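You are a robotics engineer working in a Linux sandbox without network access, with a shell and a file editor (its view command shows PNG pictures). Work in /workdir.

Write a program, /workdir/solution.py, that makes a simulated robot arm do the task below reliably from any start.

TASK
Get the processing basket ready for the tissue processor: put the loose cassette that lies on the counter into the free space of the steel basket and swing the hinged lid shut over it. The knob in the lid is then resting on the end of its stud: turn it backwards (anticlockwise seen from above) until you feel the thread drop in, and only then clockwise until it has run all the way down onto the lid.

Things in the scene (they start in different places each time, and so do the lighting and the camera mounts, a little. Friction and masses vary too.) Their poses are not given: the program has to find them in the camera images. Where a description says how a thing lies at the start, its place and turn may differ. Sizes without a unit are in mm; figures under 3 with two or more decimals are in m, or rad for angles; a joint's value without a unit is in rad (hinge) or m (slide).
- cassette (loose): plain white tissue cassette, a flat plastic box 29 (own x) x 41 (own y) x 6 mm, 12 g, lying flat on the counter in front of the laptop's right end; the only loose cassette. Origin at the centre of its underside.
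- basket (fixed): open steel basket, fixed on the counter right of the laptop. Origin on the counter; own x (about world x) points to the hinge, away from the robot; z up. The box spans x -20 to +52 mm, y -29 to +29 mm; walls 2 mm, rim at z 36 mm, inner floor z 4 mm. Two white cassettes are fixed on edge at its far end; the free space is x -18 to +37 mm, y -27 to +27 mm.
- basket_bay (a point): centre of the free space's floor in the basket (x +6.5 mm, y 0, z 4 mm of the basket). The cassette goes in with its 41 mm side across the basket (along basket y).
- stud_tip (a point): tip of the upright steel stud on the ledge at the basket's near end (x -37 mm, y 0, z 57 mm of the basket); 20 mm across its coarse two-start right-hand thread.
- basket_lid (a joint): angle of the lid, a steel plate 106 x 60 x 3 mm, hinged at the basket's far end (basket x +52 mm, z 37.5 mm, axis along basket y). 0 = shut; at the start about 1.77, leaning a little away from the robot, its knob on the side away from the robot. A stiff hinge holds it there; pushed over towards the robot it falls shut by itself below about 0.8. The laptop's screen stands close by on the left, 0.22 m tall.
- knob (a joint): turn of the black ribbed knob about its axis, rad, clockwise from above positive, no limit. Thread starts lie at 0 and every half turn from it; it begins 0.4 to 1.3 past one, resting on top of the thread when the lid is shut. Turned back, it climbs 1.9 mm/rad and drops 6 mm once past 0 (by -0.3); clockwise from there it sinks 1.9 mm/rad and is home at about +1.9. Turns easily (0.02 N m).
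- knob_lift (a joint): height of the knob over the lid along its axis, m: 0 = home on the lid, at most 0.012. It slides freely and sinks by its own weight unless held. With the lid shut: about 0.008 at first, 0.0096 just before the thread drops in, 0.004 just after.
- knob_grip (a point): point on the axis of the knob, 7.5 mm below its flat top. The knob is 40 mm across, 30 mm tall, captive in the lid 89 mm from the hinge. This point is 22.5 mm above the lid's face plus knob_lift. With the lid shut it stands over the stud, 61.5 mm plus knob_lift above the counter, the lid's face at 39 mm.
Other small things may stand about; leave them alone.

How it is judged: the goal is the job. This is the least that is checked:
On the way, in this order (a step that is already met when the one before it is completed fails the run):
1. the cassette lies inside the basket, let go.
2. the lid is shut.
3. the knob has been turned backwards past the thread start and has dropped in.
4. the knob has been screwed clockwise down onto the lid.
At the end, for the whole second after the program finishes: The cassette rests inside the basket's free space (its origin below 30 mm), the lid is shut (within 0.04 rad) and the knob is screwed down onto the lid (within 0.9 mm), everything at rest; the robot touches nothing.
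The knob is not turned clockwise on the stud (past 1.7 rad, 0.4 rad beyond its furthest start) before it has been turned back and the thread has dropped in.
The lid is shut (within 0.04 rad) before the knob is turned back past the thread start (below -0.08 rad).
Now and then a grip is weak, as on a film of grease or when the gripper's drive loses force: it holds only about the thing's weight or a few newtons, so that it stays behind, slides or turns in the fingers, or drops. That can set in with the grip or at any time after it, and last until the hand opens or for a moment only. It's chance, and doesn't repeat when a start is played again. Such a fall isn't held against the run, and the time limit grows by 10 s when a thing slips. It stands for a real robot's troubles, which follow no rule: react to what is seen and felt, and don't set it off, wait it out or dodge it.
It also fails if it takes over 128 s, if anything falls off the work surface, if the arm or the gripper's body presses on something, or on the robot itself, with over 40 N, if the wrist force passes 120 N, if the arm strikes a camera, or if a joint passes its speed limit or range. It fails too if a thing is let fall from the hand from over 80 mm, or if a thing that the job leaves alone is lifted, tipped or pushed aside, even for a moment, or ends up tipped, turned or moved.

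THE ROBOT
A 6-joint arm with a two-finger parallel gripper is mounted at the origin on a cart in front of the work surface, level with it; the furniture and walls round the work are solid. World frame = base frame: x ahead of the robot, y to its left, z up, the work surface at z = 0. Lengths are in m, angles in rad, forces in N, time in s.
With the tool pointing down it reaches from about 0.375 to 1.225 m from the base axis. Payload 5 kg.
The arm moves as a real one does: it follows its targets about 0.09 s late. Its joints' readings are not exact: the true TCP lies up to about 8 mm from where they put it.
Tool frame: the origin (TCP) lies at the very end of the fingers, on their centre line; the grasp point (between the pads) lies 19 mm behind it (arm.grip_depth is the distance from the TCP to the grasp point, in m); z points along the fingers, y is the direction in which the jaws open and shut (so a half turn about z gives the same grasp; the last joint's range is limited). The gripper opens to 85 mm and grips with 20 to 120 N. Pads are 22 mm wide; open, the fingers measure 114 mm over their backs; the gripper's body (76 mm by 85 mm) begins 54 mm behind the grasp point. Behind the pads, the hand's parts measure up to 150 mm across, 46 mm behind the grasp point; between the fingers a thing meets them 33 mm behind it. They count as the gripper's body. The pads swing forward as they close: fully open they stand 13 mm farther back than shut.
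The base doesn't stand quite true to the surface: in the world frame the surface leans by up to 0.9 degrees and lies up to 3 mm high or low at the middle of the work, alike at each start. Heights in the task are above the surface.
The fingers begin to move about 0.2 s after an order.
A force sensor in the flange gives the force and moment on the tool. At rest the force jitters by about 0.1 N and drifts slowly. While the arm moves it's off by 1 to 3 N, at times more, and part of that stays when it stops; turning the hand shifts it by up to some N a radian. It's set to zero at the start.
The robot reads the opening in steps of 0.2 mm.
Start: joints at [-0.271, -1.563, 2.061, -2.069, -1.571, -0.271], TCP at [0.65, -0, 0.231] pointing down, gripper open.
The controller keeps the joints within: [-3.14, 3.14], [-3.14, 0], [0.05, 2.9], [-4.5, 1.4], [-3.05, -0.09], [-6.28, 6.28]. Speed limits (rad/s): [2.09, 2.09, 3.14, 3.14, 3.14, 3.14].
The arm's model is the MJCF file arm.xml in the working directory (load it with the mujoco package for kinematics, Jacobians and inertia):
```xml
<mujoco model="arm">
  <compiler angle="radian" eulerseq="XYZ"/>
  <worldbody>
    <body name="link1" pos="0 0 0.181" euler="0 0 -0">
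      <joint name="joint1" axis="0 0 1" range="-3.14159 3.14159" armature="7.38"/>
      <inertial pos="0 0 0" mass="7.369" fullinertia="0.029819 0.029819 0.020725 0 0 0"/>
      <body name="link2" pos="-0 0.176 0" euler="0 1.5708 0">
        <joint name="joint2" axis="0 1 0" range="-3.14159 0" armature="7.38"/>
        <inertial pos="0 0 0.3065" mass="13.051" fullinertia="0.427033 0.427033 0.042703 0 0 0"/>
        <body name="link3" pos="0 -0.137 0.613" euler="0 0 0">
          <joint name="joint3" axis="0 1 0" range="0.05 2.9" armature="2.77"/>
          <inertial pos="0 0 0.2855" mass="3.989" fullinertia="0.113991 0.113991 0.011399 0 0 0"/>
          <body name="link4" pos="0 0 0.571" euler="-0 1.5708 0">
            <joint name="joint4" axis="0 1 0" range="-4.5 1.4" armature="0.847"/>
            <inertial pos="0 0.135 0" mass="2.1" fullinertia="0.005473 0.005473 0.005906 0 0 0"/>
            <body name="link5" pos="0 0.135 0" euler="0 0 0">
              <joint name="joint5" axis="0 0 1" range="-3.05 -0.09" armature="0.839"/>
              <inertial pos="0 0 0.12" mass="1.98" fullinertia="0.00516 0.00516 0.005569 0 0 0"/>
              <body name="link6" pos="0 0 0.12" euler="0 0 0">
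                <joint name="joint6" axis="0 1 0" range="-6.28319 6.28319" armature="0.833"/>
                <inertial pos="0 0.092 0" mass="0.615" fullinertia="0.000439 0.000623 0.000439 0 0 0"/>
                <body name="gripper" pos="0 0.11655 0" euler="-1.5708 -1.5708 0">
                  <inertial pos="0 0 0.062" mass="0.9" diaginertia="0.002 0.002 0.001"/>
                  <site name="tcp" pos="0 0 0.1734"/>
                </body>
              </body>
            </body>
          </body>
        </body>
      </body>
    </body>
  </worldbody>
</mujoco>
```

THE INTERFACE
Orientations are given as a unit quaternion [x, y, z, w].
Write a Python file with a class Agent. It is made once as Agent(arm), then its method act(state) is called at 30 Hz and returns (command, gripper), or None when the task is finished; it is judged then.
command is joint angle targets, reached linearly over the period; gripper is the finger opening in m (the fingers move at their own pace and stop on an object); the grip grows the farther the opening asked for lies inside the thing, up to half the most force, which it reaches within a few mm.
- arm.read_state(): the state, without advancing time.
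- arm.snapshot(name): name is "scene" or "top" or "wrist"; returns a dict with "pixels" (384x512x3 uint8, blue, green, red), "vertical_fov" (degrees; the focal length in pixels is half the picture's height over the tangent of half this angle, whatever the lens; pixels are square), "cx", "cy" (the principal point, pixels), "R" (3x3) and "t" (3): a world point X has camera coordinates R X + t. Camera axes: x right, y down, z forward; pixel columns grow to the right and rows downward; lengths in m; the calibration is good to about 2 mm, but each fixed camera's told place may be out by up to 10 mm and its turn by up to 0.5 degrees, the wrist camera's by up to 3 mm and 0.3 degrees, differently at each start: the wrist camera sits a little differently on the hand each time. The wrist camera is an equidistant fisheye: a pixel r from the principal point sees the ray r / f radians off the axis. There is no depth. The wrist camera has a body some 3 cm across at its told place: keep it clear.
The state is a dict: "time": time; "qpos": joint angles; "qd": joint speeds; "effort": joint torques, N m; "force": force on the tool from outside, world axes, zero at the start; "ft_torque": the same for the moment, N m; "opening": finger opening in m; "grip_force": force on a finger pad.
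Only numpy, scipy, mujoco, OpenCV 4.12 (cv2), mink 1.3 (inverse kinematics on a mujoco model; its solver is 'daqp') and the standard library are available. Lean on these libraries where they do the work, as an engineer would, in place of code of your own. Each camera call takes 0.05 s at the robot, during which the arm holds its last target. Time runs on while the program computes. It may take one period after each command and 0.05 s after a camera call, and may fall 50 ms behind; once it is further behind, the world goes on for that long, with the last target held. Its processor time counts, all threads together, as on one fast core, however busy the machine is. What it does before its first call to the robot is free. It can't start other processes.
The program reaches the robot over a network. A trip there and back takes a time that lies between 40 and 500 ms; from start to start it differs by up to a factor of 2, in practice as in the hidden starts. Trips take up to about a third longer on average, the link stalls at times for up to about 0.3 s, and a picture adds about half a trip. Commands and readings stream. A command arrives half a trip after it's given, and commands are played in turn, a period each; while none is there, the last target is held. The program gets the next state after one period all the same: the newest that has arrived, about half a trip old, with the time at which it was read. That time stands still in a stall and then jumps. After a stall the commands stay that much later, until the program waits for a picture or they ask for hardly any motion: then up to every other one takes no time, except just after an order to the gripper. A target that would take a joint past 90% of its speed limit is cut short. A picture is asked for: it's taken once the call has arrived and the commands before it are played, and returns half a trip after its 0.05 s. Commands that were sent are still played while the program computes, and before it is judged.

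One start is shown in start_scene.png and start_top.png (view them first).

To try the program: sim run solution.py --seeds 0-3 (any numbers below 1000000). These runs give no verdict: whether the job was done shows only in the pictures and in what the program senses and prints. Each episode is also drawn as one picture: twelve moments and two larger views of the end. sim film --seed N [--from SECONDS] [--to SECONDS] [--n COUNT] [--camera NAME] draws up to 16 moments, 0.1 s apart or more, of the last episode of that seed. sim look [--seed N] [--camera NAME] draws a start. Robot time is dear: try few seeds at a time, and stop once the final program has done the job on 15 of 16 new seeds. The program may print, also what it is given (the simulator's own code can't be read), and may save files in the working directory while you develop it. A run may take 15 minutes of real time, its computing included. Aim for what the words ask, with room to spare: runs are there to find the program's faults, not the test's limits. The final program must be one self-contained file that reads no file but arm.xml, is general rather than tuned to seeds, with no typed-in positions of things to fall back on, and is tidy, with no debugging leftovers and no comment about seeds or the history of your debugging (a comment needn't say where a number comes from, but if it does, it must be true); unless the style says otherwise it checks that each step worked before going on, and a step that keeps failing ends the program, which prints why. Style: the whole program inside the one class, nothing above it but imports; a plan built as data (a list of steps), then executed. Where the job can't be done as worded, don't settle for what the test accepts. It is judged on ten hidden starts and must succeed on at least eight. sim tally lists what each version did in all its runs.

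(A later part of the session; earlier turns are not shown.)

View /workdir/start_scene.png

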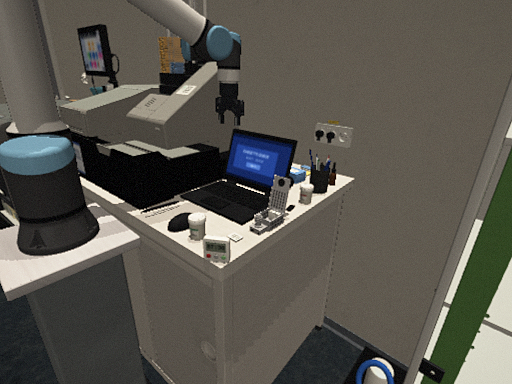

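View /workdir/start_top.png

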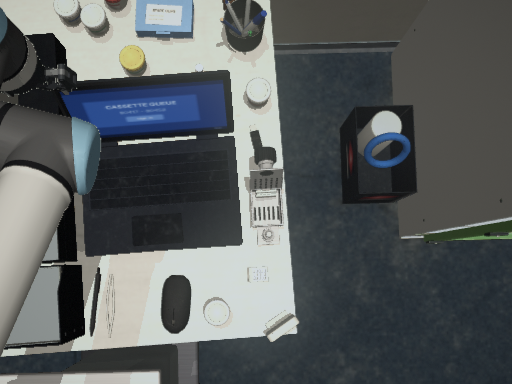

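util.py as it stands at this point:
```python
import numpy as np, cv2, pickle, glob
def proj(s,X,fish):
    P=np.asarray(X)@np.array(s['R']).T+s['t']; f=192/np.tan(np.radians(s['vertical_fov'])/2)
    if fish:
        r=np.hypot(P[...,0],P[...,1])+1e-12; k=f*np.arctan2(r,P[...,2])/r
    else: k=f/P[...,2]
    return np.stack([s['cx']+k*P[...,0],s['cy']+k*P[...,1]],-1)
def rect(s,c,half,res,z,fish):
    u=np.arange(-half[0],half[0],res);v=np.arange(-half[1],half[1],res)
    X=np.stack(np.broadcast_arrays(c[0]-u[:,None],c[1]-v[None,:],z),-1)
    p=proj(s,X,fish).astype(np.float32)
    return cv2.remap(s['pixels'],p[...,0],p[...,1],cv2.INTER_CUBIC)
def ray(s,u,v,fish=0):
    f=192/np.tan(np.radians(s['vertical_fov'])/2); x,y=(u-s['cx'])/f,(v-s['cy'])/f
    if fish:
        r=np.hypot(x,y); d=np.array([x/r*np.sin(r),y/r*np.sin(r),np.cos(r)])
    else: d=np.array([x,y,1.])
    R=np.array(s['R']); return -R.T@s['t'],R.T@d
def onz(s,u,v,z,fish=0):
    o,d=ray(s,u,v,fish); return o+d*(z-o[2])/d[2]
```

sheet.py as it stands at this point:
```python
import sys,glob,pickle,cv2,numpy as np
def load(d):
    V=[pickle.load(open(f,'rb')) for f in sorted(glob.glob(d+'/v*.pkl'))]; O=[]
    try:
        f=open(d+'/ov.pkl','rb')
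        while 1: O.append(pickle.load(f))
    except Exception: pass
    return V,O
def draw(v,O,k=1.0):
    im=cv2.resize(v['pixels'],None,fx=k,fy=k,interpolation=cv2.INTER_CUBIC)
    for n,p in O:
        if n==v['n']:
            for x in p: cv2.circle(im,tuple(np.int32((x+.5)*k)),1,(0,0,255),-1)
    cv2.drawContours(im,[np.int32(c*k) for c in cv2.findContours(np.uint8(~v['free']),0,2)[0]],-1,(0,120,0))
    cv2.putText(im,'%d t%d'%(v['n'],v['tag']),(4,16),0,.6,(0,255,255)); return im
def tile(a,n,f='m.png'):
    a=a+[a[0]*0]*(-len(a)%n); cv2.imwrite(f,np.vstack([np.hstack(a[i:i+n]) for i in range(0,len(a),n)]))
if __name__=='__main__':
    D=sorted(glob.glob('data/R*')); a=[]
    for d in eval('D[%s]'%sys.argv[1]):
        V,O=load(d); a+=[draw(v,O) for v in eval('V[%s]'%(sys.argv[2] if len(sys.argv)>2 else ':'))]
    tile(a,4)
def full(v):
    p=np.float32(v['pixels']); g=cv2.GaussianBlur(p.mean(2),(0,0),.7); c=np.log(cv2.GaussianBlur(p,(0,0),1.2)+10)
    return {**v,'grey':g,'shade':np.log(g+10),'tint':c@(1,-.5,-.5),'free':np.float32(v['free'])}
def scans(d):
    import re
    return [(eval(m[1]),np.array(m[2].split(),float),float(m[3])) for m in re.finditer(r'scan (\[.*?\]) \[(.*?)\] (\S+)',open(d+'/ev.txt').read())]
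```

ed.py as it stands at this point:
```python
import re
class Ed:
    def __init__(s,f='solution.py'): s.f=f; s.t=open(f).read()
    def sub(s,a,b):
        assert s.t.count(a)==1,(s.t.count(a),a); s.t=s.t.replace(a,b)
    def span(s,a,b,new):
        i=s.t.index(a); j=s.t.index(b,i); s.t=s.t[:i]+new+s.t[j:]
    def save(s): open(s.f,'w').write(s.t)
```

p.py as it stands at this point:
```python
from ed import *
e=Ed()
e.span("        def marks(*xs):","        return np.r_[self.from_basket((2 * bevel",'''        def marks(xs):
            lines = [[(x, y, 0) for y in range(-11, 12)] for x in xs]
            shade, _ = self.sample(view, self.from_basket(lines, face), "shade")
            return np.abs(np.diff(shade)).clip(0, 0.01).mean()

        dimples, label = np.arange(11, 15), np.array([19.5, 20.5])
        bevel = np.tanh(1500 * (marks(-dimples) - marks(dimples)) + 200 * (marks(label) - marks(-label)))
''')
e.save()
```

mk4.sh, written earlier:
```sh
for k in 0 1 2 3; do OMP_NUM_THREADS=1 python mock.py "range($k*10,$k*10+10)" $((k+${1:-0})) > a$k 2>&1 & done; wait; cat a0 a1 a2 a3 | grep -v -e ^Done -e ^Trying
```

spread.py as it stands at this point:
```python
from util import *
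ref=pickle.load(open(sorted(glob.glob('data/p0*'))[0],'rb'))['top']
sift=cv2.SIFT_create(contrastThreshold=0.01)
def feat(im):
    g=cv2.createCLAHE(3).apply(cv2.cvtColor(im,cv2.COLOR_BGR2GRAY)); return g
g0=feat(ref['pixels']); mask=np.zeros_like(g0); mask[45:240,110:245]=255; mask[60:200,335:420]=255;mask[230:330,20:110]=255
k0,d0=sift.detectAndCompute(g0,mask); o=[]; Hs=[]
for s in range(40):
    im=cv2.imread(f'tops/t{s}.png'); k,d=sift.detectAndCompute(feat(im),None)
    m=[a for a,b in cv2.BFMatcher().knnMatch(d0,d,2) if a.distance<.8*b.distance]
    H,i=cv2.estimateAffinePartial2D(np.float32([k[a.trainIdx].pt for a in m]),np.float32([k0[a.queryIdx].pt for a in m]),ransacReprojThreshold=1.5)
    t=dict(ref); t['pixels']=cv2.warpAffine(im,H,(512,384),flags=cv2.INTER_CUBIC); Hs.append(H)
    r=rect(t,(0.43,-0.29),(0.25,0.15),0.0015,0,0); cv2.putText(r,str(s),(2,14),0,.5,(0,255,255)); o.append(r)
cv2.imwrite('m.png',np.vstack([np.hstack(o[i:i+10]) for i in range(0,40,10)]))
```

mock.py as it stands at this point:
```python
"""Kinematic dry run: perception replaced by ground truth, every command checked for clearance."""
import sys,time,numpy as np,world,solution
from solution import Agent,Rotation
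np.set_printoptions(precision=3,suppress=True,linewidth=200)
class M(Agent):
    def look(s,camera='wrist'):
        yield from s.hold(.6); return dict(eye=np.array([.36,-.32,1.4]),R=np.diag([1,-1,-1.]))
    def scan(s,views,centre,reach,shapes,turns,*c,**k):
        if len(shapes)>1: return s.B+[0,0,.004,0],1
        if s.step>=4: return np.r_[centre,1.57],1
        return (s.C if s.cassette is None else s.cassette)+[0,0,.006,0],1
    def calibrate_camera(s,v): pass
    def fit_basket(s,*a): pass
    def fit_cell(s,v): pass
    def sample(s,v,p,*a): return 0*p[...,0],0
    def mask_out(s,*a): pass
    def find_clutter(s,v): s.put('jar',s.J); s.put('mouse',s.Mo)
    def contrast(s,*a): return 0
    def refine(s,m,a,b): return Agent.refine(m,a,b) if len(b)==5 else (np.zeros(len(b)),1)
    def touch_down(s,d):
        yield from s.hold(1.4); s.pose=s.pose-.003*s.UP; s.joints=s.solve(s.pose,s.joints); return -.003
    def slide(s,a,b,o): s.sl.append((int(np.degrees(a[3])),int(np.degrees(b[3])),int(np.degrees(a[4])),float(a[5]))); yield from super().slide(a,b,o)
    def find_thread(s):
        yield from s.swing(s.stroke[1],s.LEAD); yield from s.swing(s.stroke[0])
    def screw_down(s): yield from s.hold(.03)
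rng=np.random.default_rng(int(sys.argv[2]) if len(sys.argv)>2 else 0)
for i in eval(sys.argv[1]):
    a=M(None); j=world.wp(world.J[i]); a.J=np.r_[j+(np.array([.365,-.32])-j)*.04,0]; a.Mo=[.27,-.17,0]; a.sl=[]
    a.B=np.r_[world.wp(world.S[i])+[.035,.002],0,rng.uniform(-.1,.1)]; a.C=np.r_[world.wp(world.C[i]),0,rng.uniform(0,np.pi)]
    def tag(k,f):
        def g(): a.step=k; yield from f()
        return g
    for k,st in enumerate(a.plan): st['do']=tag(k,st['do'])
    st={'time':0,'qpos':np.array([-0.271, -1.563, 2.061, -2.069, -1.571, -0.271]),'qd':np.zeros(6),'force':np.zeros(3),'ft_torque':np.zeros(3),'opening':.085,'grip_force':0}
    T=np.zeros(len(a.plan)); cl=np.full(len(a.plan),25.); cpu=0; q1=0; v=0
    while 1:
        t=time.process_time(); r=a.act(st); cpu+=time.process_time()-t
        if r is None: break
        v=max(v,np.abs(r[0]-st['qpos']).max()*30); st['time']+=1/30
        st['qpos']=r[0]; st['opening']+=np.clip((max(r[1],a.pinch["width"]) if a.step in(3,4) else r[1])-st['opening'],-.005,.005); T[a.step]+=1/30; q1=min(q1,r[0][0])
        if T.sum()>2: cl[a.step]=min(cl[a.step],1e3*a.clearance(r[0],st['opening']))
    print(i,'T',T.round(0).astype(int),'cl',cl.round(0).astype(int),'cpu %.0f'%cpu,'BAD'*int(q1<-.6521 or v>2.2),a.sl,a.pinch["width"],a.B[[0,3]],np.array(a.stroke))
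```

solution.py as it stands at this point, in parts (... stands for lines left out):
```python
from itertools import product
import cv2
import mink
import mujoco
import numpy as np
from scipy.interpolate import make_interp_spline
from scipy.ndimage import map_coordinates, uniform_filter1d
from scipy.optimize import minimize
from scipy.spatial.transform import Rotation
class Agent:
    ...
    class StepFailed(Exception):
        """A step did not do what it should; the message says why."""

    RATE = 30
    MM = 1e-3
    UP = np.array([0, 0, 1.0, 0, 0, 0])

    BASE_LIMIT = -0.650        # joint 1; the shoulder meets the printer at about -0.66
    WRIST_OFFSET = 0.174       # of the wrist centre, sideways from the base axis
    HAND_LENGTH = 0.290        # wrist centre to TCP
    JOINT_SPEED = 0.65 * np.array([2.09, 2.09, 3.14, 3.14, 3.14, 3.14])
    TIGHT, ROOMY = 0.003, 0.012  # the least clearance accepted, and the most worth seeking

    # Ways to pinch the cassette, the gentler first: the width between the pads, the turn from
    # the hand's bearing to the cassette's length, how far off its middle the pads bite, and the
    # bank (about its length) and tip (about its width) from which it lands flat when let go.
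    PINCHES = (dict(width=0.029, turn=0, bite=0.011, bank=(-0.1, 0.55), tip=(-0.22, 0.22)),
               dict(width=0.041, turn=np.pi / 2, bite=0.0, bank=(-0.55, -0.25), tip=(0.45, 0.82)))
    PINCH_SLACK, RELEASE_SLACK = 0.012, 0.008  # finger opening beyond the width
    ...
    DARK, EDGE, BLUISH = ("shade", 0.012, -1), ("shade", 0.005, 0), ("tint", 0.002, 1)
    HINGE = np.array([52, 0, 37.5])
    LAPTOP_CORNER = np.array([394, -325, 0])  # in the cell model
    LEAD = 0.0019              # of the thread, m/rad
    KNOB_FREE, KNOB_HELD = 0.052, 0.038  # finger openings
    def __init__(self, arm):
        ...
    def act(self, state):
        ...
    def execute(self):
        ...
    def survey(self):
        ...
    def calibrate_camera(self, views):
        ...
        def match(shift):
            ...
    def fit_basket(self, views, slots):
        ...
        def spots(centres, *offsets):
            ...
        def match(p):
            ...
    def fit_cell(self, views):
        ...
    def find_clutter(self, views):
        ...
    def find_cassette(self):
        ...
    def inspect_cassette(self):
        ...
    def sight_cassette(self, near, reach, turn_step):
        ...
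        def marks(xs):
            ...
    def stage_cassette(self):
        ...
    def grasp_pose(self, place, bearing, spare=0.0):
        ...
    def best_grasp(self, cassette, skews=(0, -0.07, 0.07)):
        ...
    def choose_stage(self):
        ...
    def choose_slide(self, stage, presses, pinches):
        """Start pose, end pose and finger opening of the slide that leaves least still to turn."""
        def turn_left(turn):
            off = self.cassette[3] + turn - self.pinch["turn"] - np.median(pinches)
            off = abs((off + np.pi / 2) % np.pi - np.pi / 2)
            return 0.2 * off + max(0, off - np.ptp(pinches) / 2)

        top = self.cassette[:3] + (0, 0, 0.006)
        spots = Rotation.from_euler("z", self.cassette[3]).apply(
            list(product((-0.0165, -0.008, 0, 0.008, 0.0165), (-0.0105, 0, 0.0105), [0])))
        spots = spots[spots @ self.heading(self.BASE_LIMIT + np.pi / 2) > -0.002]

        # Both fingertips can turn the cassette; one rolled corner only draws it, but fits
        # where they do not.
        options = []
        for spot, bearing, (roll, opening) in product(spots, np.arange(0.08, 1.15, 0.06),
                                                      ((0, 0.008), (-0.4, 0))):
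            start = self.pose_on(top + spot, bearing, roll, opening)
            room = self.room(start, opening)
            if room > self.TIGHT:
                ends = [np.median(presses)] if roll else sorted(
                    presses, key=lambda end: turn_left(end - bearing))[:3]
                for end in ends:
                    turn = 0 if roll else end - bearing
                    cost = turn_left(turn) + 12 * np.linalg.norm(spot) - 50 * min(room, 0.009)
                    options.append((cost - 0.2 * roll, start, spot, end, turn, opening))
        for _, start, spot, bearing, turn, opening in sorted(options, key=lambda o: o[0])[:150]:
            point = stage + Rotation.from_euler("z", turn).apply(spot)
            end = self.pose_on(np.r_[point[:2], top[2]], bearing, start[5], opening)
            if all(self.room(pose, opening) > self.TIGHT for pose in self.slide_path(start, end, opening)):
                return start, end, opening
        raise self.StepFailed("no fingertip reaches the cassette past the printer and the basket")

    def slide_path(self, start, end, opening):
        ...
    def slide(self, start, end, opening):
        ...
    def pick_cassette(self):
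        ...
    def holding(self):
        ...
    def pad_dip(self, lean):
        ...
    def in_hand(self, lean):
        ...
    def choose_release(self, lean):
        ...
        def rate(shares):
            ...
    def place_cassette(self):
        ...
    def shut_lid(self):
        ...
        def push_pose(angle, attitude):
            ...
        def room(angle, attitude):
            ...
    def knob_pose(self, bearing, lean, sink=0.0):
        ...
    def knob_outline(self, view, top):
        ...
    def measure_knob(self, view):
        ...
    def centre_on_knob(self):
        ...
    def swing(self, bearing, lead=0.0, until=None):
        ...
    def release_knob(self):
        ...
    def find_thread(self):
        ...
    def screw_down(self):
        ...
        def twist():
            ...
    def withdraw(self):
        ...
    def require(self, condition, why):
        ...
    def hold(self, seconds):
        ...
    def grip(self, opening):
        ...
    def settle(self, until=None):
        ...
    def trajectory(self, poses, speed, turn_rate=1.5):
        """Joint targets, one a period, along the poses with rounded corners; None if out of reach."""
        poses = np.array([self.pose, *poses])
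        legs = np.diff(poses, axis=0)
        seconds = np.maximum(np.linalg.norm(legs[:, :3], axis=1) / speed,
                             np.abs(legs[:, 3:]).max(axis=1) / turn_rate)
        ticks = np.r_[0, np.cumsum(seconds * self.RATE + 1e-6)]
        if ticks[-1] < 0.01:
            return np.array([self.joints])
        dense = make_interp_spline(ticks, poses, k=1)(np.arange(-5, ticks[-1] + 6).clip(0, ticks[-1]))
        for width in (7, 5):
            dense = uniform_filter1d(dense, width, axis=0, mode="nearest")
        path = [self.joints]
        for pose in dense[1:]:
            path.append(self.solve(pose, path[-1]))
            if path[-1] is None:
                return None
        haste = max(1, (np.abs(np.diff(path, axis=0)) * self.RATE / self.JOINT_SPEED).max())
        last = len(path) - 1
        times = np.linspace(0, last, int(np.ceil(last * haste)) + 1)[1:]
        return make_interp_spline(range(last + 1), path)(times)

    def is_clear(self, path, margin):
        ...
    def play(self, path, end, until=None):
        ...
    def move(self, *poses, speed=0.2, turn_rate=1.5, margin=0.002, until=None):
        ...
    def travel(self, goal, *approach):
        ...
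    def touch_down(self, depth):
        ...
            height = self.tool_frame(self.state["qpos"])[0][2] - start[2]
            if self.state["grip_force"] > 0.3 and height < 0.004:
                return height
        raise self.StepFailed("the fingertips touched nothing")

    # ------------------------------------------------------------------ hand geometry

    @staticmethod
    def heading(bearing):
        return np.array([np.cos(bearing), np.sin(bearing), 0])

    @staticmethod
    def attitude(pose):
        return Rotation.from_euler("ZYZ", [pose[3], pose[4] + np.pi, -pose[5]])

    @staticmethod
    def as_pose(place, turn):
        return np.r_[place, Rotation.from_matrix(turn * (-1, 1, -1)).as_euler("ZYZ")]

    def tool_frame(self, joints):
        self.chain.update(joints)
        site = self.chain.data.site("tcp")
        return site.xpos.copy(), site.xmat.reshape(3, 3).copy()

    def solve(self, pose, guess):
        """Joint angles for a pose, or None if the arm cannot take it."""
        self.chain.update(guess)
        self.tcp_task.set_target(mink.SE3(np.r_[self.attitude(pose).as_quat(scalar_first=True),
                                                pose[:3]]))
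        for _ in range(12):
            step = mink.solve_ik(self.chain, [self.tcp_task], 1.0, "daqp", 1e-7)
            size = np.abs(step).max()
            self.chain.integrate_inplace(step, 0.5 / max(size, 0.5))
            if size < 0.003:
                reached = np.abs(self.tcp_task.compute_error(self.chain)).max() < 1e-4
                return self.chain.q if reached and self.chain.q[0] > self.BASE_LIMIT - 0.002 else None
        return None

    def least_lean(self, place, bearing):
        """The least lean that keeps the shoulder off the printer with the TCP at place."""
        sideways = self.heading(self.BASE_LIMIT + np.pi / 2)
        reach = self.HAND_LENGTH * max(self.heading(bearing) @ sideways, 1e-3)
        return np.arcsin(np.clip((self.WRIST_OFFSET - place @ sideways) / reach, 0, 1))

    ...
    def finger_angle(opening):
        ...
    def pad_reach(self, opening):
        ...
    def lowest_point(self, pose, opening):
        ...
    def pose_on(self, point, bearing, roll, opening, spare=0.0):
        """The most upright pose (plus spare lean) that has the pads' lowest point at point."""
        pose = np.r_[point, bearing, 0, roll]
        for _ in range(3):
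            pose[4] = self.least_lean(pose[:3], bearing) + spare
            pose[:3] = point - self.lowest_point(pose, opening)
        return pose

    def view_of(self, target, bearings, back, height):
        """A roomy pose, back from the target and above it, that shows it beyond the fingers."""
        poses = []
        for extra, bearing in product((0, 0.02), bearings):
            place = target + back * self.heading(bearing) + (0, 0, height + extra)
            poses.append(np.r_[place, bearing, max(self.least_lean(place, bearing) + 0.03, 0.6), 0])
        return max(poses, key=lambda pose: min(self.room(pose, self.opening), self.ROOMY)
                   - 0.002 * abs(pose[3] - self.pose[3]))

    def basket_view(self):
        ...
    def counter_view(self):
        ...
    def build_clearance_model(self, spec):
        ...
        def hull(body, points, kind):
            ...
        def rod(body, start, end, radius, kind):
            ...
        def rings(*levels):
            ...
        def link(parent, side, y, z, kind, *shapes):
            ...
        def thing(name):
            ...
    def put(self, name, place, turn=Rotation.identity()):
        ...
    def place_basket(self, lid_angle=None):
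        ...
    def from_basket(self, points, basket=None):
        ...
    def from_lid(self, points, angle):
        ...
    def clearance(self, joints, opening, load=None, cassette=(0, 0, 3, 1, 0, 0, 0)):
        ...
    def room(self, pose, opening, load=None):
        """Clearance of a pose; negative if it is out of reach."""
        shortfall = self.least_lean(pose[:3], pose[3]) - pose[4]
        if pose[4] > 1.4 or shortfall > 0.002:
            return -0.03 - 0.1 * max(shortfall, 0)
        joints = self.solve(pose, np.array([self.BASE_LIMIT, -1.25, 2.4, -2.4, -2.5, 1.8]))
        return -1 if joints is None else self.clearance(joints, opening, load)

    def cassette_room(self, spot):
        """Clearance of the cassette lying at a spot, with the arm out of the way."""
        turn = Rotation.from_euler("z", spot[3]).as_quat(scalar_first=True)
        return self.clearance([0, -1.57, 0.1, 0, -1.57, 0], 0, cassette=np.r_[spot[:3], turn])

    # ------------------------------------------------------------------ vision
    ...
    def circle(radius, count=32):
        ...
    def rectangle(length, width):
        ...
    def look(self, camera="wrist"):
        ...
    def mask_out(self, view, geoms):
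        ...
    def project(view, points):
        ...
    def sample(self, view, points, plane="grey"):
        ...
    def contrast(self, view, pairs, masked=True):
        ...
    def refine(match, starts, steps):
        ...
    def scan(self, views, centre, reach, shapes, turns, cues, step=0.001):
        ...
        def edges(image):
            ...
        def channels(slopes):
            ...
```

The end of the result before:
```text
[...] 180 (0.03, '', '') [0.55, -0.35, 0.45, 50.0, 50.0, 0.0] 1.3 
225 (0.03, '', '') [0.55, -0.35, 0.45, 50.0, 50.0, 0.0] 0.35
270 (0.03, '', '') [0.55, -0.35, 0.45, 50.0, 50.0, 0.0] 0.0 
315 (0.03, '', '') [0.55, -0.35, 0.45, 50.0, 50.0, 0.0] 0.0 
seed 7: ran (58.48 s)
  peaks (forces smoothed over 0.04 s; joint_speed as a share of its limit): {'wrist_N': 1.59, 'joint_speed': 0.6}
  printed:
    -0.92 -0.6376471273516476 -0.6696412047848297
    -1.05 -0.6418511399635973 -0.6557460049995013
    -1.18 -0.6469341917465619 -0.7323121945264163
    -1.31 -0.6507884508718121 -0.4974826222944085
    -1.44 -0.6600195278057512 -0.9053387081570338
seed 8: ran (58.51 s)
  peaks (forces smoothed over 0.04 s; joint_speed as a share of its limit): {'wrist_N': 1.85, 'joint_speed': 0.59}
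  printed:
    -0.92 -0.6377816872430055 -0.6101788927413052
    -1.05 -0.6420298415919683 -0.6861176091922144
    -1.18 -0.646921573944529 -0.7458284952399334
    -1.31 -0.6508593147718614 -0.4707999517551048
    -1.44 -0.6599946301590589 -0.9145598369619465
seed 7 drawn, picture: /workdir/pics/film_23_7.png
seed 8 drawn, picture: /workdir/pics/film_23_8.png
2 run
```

```bash
cd /workdir; for s in $(seq 40 119); do p=$(sim look --seed $s --camera top | sed 's/picture: //'); mv $p tops/t$s.png; done; cat > lay.py <<'E'
from util import *; from sheet import *; from solution import *
np.set_printoptions(precision=4,suppress=True,linewidth=200)
ref=pickle.load(open(sorted(glob.glob('data/p0*'))[0],'rb'))['top']; a=Agent(None)
sift=cv2.SIFT_create(contrastThreshold=0.01); feat=lambda im:cv2.createCLAHE(3).apply(cv2.cvtColor(im,6))
g0=feat(ref['pixels']); mask=np.zeros_like(g0); mask[120:240,110:245]=255;mask[230:330,60:130]=255; mask[0:120,110:245]=255
k0,d0=sift.detectAndCompute(g0,mask); out=[];o=[]
slots=[a.rectangle(25,3)+(6,y) for y in np.linspace(-22.5,22.5,6)]
for s in range(120):
    im=cv2.imread(f'tops/t{s}.png'); k,d=sift.detectAndCompute(feat(im),None)
    m=[x for x,b in cv2.BFMatcher().knnMatch(d0,d,2) if x.distance<.8*b.distance]
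    H,i=cv2.estimateAffinePartial2D(np.float32([k[x.trainIdx].pt for x in m]),np.float32([k0[x.queryIdx].pt for x in m]),ransacReprojThreshold=1.5)
    v=full(dict(pixels=cv2.warpAffine(im,H,(512,384),flags=cv2.INTER_CUBIC),free=np.ones((384,512),bool),fisheye=False,focal=192/np.tan(np.radians(ref['vertical_fov'])/2),centre=(ref['cx'],ref['cy']),R=ref['R'],eye=-ref['R'].T@ref['t']+[.01,-.014,0],n=s,tag=0))
    P=[]
    for A,B,n in (((392.3,-328.2,21),(382,-110,21),(1,.047)),((392.3,-328.2,21),(590,-319,21),(-.047,1))):
        P+=[[np.array(A)*(1-u)+np.array(B)*u+np.r_[n,0]*e for e in(1.5,-1.5)] for u in np.linspace(.03,.97,40)]
    P=np.array(P)/1e3; c=np.array([.39,-.33,0])
    def mv(p):
        R=Rotation.from_euler('z',p[2]).as_matrix(); return {**v,'eye':R@(v['eye']-c)+c+[p[0],p[1],0],'R':v['R']@R.T}
    p,_=a.refine(lambda p:a.contrast(mv(p),P),product(np.arange(-.012,.013,.003),np.arange(-.012,.013,.003),[0]),[.001,.001,.01]); v=mv(p)
    B,_=a.scan([v],np.array([.46,-.375,.007]),.07,slots,np.linspace(-.12,.12,9),[a.DARK])
    J,js=a.scan([v],np.array([.3,-.3,.06]),.11,[a.circle(23.5)],[0],[a.EDGE])
    Mo,_=a.scan([v],np.array([.29,-.2,.018]),.12,[a.circle(1)*(57,31)],np.linspace(-.6,.6,7),[a.DARK],step=.003)
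    for q,r in ((B[:3]-[.03,0,0],15),(J[:3],14)): cv2.circle(v['free'],tuple(np.int32(a.project(v,q))),r,0,-1)
    v['free']*=cv2.erode(np.float32(v['grey']>80),np.ones((5,5)))
    C,cs=a.scan([v],np.array([.322,-.338,.008]),.06,[a.rectangle(39,29)],np.arange(0,3.14,.1),[a.EDGE,a.BLUISH])
    out.append(np.r_[B,C,J,Mo,js,cs])
    O=[(s,a.project(v,a.from_basket(np.c_[sh,0*sh[:,0]],q))) for sh,q in((a.rectangle(41,29),C),(a.circle(24,8),J))]
    r=draw({**v,'free':v['free']>-1},O)[170:330,150:300].copy(); cv2.putText(r,str(s),(2,14),0,.5,(0,255,255)); o.append(r)
np.save('lay.npy',out); tile(o,14); print(np.array(out)[[4,5,7,8,9,10,11]][:,[0,1,3,4,5,7,8,9]])
E
python lay.py; cat > p.py <<'E'
from ed import *
e=Ed()
e.sub("    BASE_LIMIT = -0.650        # joint 1; the shoulder meets the printer at about -0.66\n","")
e.sub('''        spots = spots[spots @ self.heading(self.BASE_LIMIT + np.pi / 2) > -0.002]''','''        spots = spots[spots @ self.heading(self.WORK_POSTURE[0] + np.pi / 2) > -0.002]''')
e.sub("    JOINT_SPEED =","    WORK_POSTURE = np.array([-0.643, -1.15, 2.45, -2.5, -2.6, 1.8])  # first guess for the joints\n    JOINT_SPEED =")
e.sub("return self.chain.q if reached and self.chain.q[0] > self.BASE_LIMIT - 0.002 else None","return self.chain.q if reached else None")
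e.sub("            if path[-1] is None:\n","            if path[-1] is None or self.shoulder_gap(path[-1]) < 0.001:\n")
e.span("    def least_lean","        reach = self.HAND",'''    @staticmethod
    def shoulder_gap(joints):
        """How much farther the base could turn before the shoulder touches the printer."""
        return joints[0] + 0.6419 - 0.034 * (joints[1] + 1.05)

    def least_lean(self, place, bearing, joints=WORK_POSTURE):
        """The least lean that keeps the shoulder off the printer, for an arm near these joints."""
        sideways = self.heading(joints[0] - self.shoulder_gap(joints) + 0.003 + np.pi / 2)
''')
e.span("        for _ in range(3):\n            pose[4] = self.least","    def view_of",'''        joints = self.WORK_POSTURE
        for refresh in (False, False, True, False):
            if refresh and pose[4] < 1.4 and (solved := self.solve(pose, joints)) is not None:
                joints = solved
            pose[4] = self.least_lean(pose[:3], bearing, joints) + spare
            pose[:3] = point - self.lowest_point(pose, opening)
        return pose

''')
e.span("        shortfall = self","    def cassette_room",'''        joints = self.solve(pose, self.WORK_POSTURE) if pose[4] < 1.4 else None
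        if joints is None:
            return -1
        if self.shoulder_gap(joints) < 0.002:
            return -0.03 + self.shoulder_gap(joints)
        return self.clearance(joints, opening, load)

''')
e.sub("self.least_lean(place, bearing) + 0.03","self.least_lean(place, bearing) + 0.02")
e.save()
m=Ed('mock.py')
m.span("    a=M(None)","    def tag",'''    a=M(None); a.sl=[]; l=np.load('lay.npy')[i]; l[2:16:4]=0; a.B,a.C,a.J,a.Mo=l[:4],l[4:8],l[8:11],l[12:15]
''')
m.sub("q1=min(q1,r[0][0])","q1=min(q1,a.shoulder_gap(r[0])-.001)"); m.sub("q1<-.6521","q1<0"); m.sub("a.B[[0,3]],","a.B[[0,3]],a.C[[0,1,3]],"); m.save()
E
python p.py; sed -i 's/range(\$k\*10,\$k\*10+10)/range($k,120,4)/' mk4.sh; bash mk4.sh > all.txt;  grep -A1 -e Giving -e Error all.txt | grep -v '^--' | cut -c1-200; grep BAD all.txt
```

View /workdir/m.png

```text
[[ 0.502 -0.376 -0.09   0.321 -0.337  0.6    0.269 -0.243]
 [ 0.491 -0.373 -0.06   0.318 -0.33   1.7    0.231 -0.253]
 [ 0.478 -0.372 -0.06   0.34  -0.364  1.     0.248 -0.264]
 [ 0.418 -0.379  0.06   0.271 -0.374  2.2    0.253 -0.242]
 [ 0.496 -0.378  0.03   0.36  -0.378  2.5    0.271 -0.296]
 [ 0.502 -0.379 -0.09   0.316 -0.317  2.2    0.371 -0.383]
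 [ 0.444 -0.376 -0.12   0.299 -0.336  2.1    0.241 -0.236]]
Giving up: could not shut the lid: there is no clear way for the arm
0 T [5 2 5 4 4 0 0 0 0 0] cl [25 25 19 12  4 25 25 25 25 25] cpu 3  [(32, 14, 56, 0.0)] 0.029 [ 0.479 -0.12 ] [ 0.317 -0.298  0.8  ] None
Giving up: could not shut the lid: there is no clear way for the arm
4 T [5 2 6 4 4 0 0 0 0 0] cl [25 25 10  7  4 25 25 25 25 25] cpu 2  [(35, 14, 67, 0.0)] 0.029 [ 0.502 -0.09 ] [ 0.321 -0.337  0.6  ] None
Giving up: could not slide the cassette within reach: no fingertip reaches the cassette past the printer and the basket
8 T [5 7 0 0 0 0 0 0 0 0] cl [25 17 25 25 25 25 25 25 25 25] cpu 3  [] 0.041 [0.418 0.06 ] [ 0.271 -0.374  2.2  ] None
Giving up: could not shut the lid: there is no clear way for the arm
28 T [ 5  2 10  4  4  0  0  0  0  0] cl [25 25  7 11  4 25 25 25 25 25] cpu 3  [(28, 49, 64, 0.0), (11, 45, 55, 0.0)] 0.029 [ 0.494 -0.12 ] [ 0.308 -0.307  2.7  ] None
Giving up: could not shut the lid: there is no clear way for the arm
40 T [5 2 6 4 4 0 0 0 0 0] cl [25 25  8  7  4 25 25 25 25 25] cpu 2  [(45, 38, 63, 0.0)] 0.029 [ 0.486 -0.12 ] [ 0.346 -0.356  0.5  ] None
Giving up: could not put the cassette into the basket: the hand has no room over the basket
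48 T [ 5  8 11 12  5  0  0  0  0  0] cl [25 16 10 13 15 25 25 25 25 25] cpu 5  [(35, 52, 68, 0.0), (8, 45, 52, 0.0)] 0.041 [0.395 0.03 ] [ 0.277 -0.328  1.1  ] None
Giving up: could not slide the cassette within reach: no fingertip reaches the cassette past the printer and the basket
52 T [5 7 0 0 0 0 0 0 0 0] cl [25 23 25 25 25 25 25 25 25 25] cpu 3  [] 0.029 [ 0.477 -0.12 ] [ 0.299 -0.371  1.7  ] None
Giving up: could not slide the cassette within reach: no fingertip reaches the cassette past the printer and the basket
56 T [5 7 0 0 0 0 0 0 0 0] cl [25 25 25 25 25 25 25 25 25 25] cpu 3  [] 0.029 [0.486 0.03 ] [ 0.32  -0.383  0.1  ] None
Giving up: could not slide the cassette within reach: no fingertip reaches the cassette past the printer and the basket
64 T [5 7 0 0 0 0 0 0 0 0] cl [25 25 25 25 25 25 25 25 25 25] cpu 3  [] 0.029 [ 0.502 -0.06 ] [ 0.326 -0.387  2.4  ] None
Giving up: could not shut the lid: there is no clear way for the arm
72 T [ 5  2 10  4  4  0  0  0  0  0] cl [25 25  8  6  4 25 25 25 25 25] cpu 3  [(45, 11, 59, 0.0), (49, 11, 38, 0.0)] 0.029 [ 0.494 -0.06 ] [ 0.342 -0.341  2.2  ] None
Giving up: could not shut the lid: there is no clear way for the arm
104 T [5 2 6 4 4 0 0 0 0 0] cl [25 25  6  9  4 25 25 25 25 25] cpu 2  [(38, 49, 67, 0.0)] 0.029 [ 0.494 -0.09 ] [ 0.285 -0.333  0.1  ] None
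Giving up: could not slide the cassette within reach: there is no room on the counter to pinch the cassette
108 T [5 7 0 0 0 0 0 0 0 0] cl [25 25 25 25 25 25 25 25 25 25] cpu 1  [] 0.029 [ 0.495 -0.03 ] [ 0.338 -0.294  2.6  ] None
Giving up: could not put the cassette into the basket: the hand has no room over the basket
112 T [ 5  8  6 12  5  0  0  0  0  0] cl [25 11  8  8 11 25 25 25 25 25] cpu 3  [(38, 42, 67, 0.0)] 0.029 [ 0.443 -0.09 ] [ 0.291 -0.321  0.4  ] None
Giving up: could not slide the cassette within reach: no fingertip reaches the cassette past the printer and the basket
1 T [5 7 0 0 0 0 0 0 0 0] cl [25 20 25 25 25 25 25 25 25 25] cpu 3  [] 0.029 [0.47 0.09] [ 0.354 -0.397  0.   ] None
Giving up: could not slide the cassette within reach: no fingertip reaches the cassette past the printer and the basket
13 T [5 7 0 0 0 0 0 0 0 0] cl [25 16 25 25 25 25 25 25 25 25] cpu 3  [] 0.029 [ 0.498 -0.03 ] [ 0.338 -0.386  2.2  ] None
Giving up: could not shut the lid: there is no clear way for the arm
17 T [ 5  2 10  4  4  0  0  0  0  0] cl [25 25  6  8  4 25 25 25 25 25] cpu 2  [(49, 18, 69, 0.0), (42, 18, 43, 0.0)] 0.029 [0.494 0.   ] [ 0.34  -0.368  1.6  ] None
Giving up: could not shut the lid: there is no clear way for the arm
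21 T [5 2 5 4 4 0 0 0 0 0] cl [25 25  7 11  4 25 25 25 25 25] cpu 2  [(25, 49, 58, 0.0)] 0.029 [ 0.49 -0.09] [ 0.335 -0.3    0.   ] None
Giving up: could not slide the cassette within reach: there is no room on the counter to pinch the cassette
25 T [5 7 0 0 0 0 0 0 0 0] cl [25 25 25 25 25 25 25 25 25 25] cpu 1  [] 0.029 [ 0.446 -0.03 ] [ 0.354 -0.371  0.1  ] None
Giving up: could not slide the cassette within reach: there is no room on the counter to pinch the cassette
53 T [5 7 0 0 0 0 0 0 0 0] cl [25 17 25 25 25 25 25 25 25 25] cpu 2  [] 0.041 [0.435 0.06 ] [ 0.327 -0.398  0.1  ] None
Giving up: could not slide the cassette within reach: no fingertip reaches the cassette past the printer and the basket
57 T [5 7 0 0 0 0 0 0 0 0] cl [25 21 25 25 25 25 25 25 25 25] cpu 3  [] 0.029 [0.483 0.   ] [ 0.274 -0.344  1.4  ] None
Giving up: could not slide the cassette within reach: no fingertip reaches the cassette past the printer and the basket
61 T [5 8 0 0 0 0 0 0 0 0] cl [25 14 25 25 25 25 25 25 25 25] cpu 3  [] 0.029 [0.46 0.06] [ 0.263 -0.387  1.8  ] None
Giving up: could not shut the lid: there is no clear way for the arm
89 T [5 2 6 4 4 0 0 0 0 0] cl [25 22  7 11  4 25 25 25 25 25] cpu 2  [(45, 25, 66, 0.0)] 0.029 [ 0.476 -0.12 ] [ 0.33  -0.374  0.9  ] None
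Giving up: could not slide the cassette within reach: no fingertip reaches the cassette past the printer and the basket
93 T [5 8 0 0 0 0 0 0 0 0] cl [25 25 25 25 25 25 25 25 25 25] cpu 2  [] 0.029 [ 0.505 -0.03 ] [ 0.274 -0.387  2.4  ] None
Giving up: could not shut the lid: there is no clear way for the arm
101 T [5 2 5 4 4 0 0 0 0 0] cl [25 23 10  6  4 25 25 25 25 25] cpu 2  [(45, 11, 43, 0.0)] 0.029 [ 0.501 -0.03 ] [ 0.344 -0.282  1.3  ] None
Giving up: could not slide the cassette within reach: there is no room on the counter to pinch the cassette
105 T [5 7 0 0 0 0 0 0 0 0] cl [25 14 25 25 25 25 25 25 25 25] cpu 1  [] 0.029 [ 0.479 -0.03 ] [ 0.368 -0.378  1.1  ] None
Giving up: could not put the cassette into the basket: the hand has no room over the basket
113 T [ 5  8  5 12  5  0  0  0  0  0] cl [25  8  7  6  8 25 25 25 25 25] cpu 3  [(45, 8, 42, 0.0)] 0.029 [0.439 0.03 ] [ 0.314 -0.278  1.2  ] None
Giving up: could not shut the lid: there is no clear way for the arm
117 T [5 2 5 4 4 0 0 0 0 0] cl [25 25  9  8  4 25 25 25 25 25] cpu 2  [(35, 28, 62, 0.0)] 0.029 [ 0.497 -0.03 ] [ 0.336 -0.334  0.7  ] None
Giving up: could not slide the cassette within reach: there is no room on the counter to pinch the cassette
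10 T [5 7 0 0 0 0 0 0 0 0] cl [25 22 25 25 25 25 25 25 25 25] cpu 1  [] 0.029 [ 0.502 -0.09 ] [ 0.316 -0.317  2.2  ] None
Giving up: could not shut the lid: there is no clear way for the arm
18 T [5 2 6 4 4 0 0 0 0 0] cl [25 25 11  7  4 25 25 25 25 25] cpu 2  [(42, 28, 66, 0.0)] 0.029 [ 0.462 -0.09 ] [ 0.31  -0.355  0.6  ] None
Giving up: could not slide the cassette within reach: no fingertip reaches the cassette past the printer and the basket
26 T [5 8 0 0 0 0 0 0 0 0] cl [25 12 25 25 25 25 25 25 25 25] cpu 3  [] 0.041 [0.407 0.03 ] [ 0.264 -0.372  1.8  ] None
Giving up: could not shut the lid: there is no clear way for the arm
46 T [ 5  2 11  4  4  0  0  0  0  0] cl [25 18  5  8  4 25 25 25 25 25] cpu 2  [(52, 18, 68, 0.0), (42, 18, 43, 0.0)] 0.029 [ 0.498 -0.03 ] [ 0.34 -0.39  1.6 ] None
Giving up: could not slide the cassette within reach: no fingertip reaches the cassette past the printer and the basket
50 T [5 7 0 0 0 0 0 0 0 0] cl [25 20 25 25 25 25 25 25 25 25] cpu 3  [] 0.029 [0.466 0.06 ] [ 0.284 -0.385  0.   ] None
Giving up: could not slide the cassette within reach: there is no room on the counter to pinch the cassette
54 T [5 7 0 0 0 0 0 0 0 0] cl [25 21 25 25 25 25 25 25 25 25] cpu 2  [] 0.041 [0.45 0.03] [ 0.27  -0.315  2.3  ] None
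Giving up: could not put the cassette into the basket: the hand has no room over the basket
74 T [ 5  8 10 12  5  0  0  0  0  0] cl [25 11  3  8 11 25 25 25 25 25] cpu 4  [(49, 11, 52, 0.0), (49, 11, 38, 0.0)] 0.029 [0.447 0.03 ] [ 0.35  -0.325  1.9  ] None
Giving up: could not put the cassette into the basket: the hand has no room over the basket
78 T [ 5  8  6 12  5  0  0  0  0  0] cl [25  8  9  6  8 25 25 25 25 25] cpu 4  [(49, 11, 57, 0.0)] 0.029 [0.449 0.06 ] [ 0.349 -0.343  1.6  ] None
Giving up: could not shut the lid: there is no clear way for the arm
82 T [ 5  2 12  4  4  0  0  0  0  0] cl [25 24  6 10  4 25 25 25 25 25] cpu 3  [(42, 52, 63, 0.0), (8, 52, 52, 0.0)] 0.029 [0.505 0.09 ] [ 0.359 -0.373  2.7  ] None
Giving up: could not slide the cassette within reach: there is no room on the counter to pinch the cassette
86 T [5 7 0 0 0 0 0 0 0 0] cl [25 16 25 25 25 25 25 25 25 25] cpu 1  [] 0.029 [0.478 0.   ] [ 0.308 -0.334  2.1  ] None
Giving up: could not slide the cassette within reach: there is no room on the counter to pinch the cassette
94 T [5 7 0 0 0 0 0 0 0 0] cl [25 25 25 25 25 25 25 25 25 25] cpu 1  [] 0.029 [ 0.451 -0.12 ] [ 0.334 -0.316  0.2  ] None
Giving up: could not slide the cassette within reach: no fingertip reaches the cassette past the printer and the basket
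98 T [5 7 0 0 0 0 0 0 0 0] cl [25 25 25 25 25 25 25 25 25 25] cpu 3  [] 0.029 [ 0.502 -0.03 ] [ 0.281 -0.366  2.   ] None
Giving up: could not shut the lid: there is no clear way for the arm
106 T [ 5  2 18  4  6  0  0  0  0  0] cl [25 25  8  7  4 25 25 25 25 25] cpu 3  [(28, 38, 66, 0.0), (21, 38, 62, 0.0), (21, 38, 62, 0.0), (21, 38, 62, 0.0)] 0.029 [0.503 0.03 ] [ 0.305 -0.322  2.4  ] 
Giving up: could not shut the lid: there is no clear way for the arm
110 T [ 5  2 11  4  4  0  0  0  0  0] cl [25 24  5 11  4 25 25 25 25 25] cpu 3  [(56, 11, 63, 0.0), (32, 11, 41, 0.0)] 0.029 [ 0.501 -0.03 ] [ 0.371 -0.384  1.5  ] None
Giving up: could not slide the cassette within reach: no fingertip reaches the cassette past the printer and the basket
114 T [5 7 0 0 0 0 0 0 0 0] cl [25 14 25 25 25 25 25 25 25 25] cpu 3  [] 0.029 [0.486 0.03 ] [ 0.285 -0.368  2.7  ] None
Giving up: could not shut the lid: there is no clear way for the arm
118 T [5 2 0 5 4 0 0 0 0 0] cl [25 18 25 10  4 25 25 25 25 25] cpu 2  [] 0.029 [ 0.501 -0.03 ] [ 0.313 -0.309  0.7  ] None
Giving up: could not shut the lid: there is no clear way for the arm
15 T [ 5  2 10  4  4  0  0  0  0  0] cl [25 25 12  9  4 25 25 25 25 25] cpu 3  [(38, 18, 56, 0.0), (42, 18, 45, 0.0)] 0.029 [ 0.483 -0.09 ] [ 0.31  -0.301  1.3  ] None
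Giving up: could not slide the cassette within reach: there is no room on the counter to pinch the cassette
31 T [5 7 0 0 0 0 0 0 0 0] cl [25 15 25 25 25 25 25 25 25 25] cpu 1  [] 0.029 [ 0.497 -0.03 ] [ 0.293 -0.352  3.   ] None
Giving up: could not slide the cassette within reach: no fingertip reaches the cassette past the printer and the basket
51 T [5 7 0 0 0 0 0 0 0 0] cl [25 25 25 25 25 25 25 25 25 25] cpu 2  [] 0.029 [ 0.501 -0.03 ] [ 0.304 -0.369  2.2  ] None
Giving up: could not slide the cassette within reach: no fingertip reaches the cassette past the printer and the basket
55 T [5 8 0 0 0 0 0 0 0 0] cl [25 21 25 25 25 25 25 25 25 25] cpu 3  [] 0.029 [ 0.493 -0.09 ] [ 0.382 -0.392  0.2  ] None
Giving up: could not slide the cassette within reach: no fingertip reaches the cassette past the printer and the basket
71 T [5 7 0 0 0 0 0 0 0 0] cl [25 18 25 25 25 25 25 25 25 25] cpu 3  [] 0.029 [0.452 0.03 ] [ 0.312 -0.385  0.   ] None
Giving up: could not slide the cassette within reach: there is no room on the counter to pinch the cassette
79 T [5 7 0 0 0 0 0 0 0 0] cl [25 25 25 25 25 25 25 25 25 25] cpu 1  [] 0.029 [ 0.5  -0.06] [ 0.331 -0.364  0.4  ] None
Giving up: could not slide the cassette within reach: no fingertip reaches the cassette past the printer and the basket
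83 T [5 7 0 0 0 0 0 0 0 0] cl [25 14 25 25 25 25 25 25 25 25] cpu 2  [] 0.029 [ 0.457 -0.03 ] [ 0.309 -0.375  2.6  ] None
Giving up: could not slide the cassette within reach: the hand has no room over the basket
87 T [5 7 0 0 0 0 0 0 0 0] cl [25 25 25 25 25 25 25 25 25 25] cpu 2  [] 0.041 [0.39 0.03] [ 0.339 -0.287  2.6  ] None
Giving up: could not slide the cassette within reach: no fingertip reaches the cassette past the printer and the basket
99 T [5 8 0 0 0 0 0 0 0 0] cl [25 15 25 25 25 25 25 25 25 25] cpu 3  [] 0.029 [0.469 0.09 ] [ 0.269 -0.374  2.3  ] None
Giving up: could not put the cassette into the basket: the hand has no room over the basket
111 T [ 5  8 10 12  5  0  0  0  0  0] cl [25 11  9  8 11 25 25 25 25 25] cpu 4  [(42, 18, 66, 0.0), (42, 18, 43, 0.0)] 0.029 [0.445 0.03 ] [ 0.293 -0.331  1.5  ] None
Giving up: could not shut the lid: there is no clear way for the arm
119 T [5 2 6 4 4 0 0 0 0 0] cl [25 25 11 11  4 25 25 25 25 25] cpu 2  [(35, 11, 67, 0.0)] 0.029 [ 0.503 -0.06 ] [ 0.294 -0.317  0.8  ] None
```

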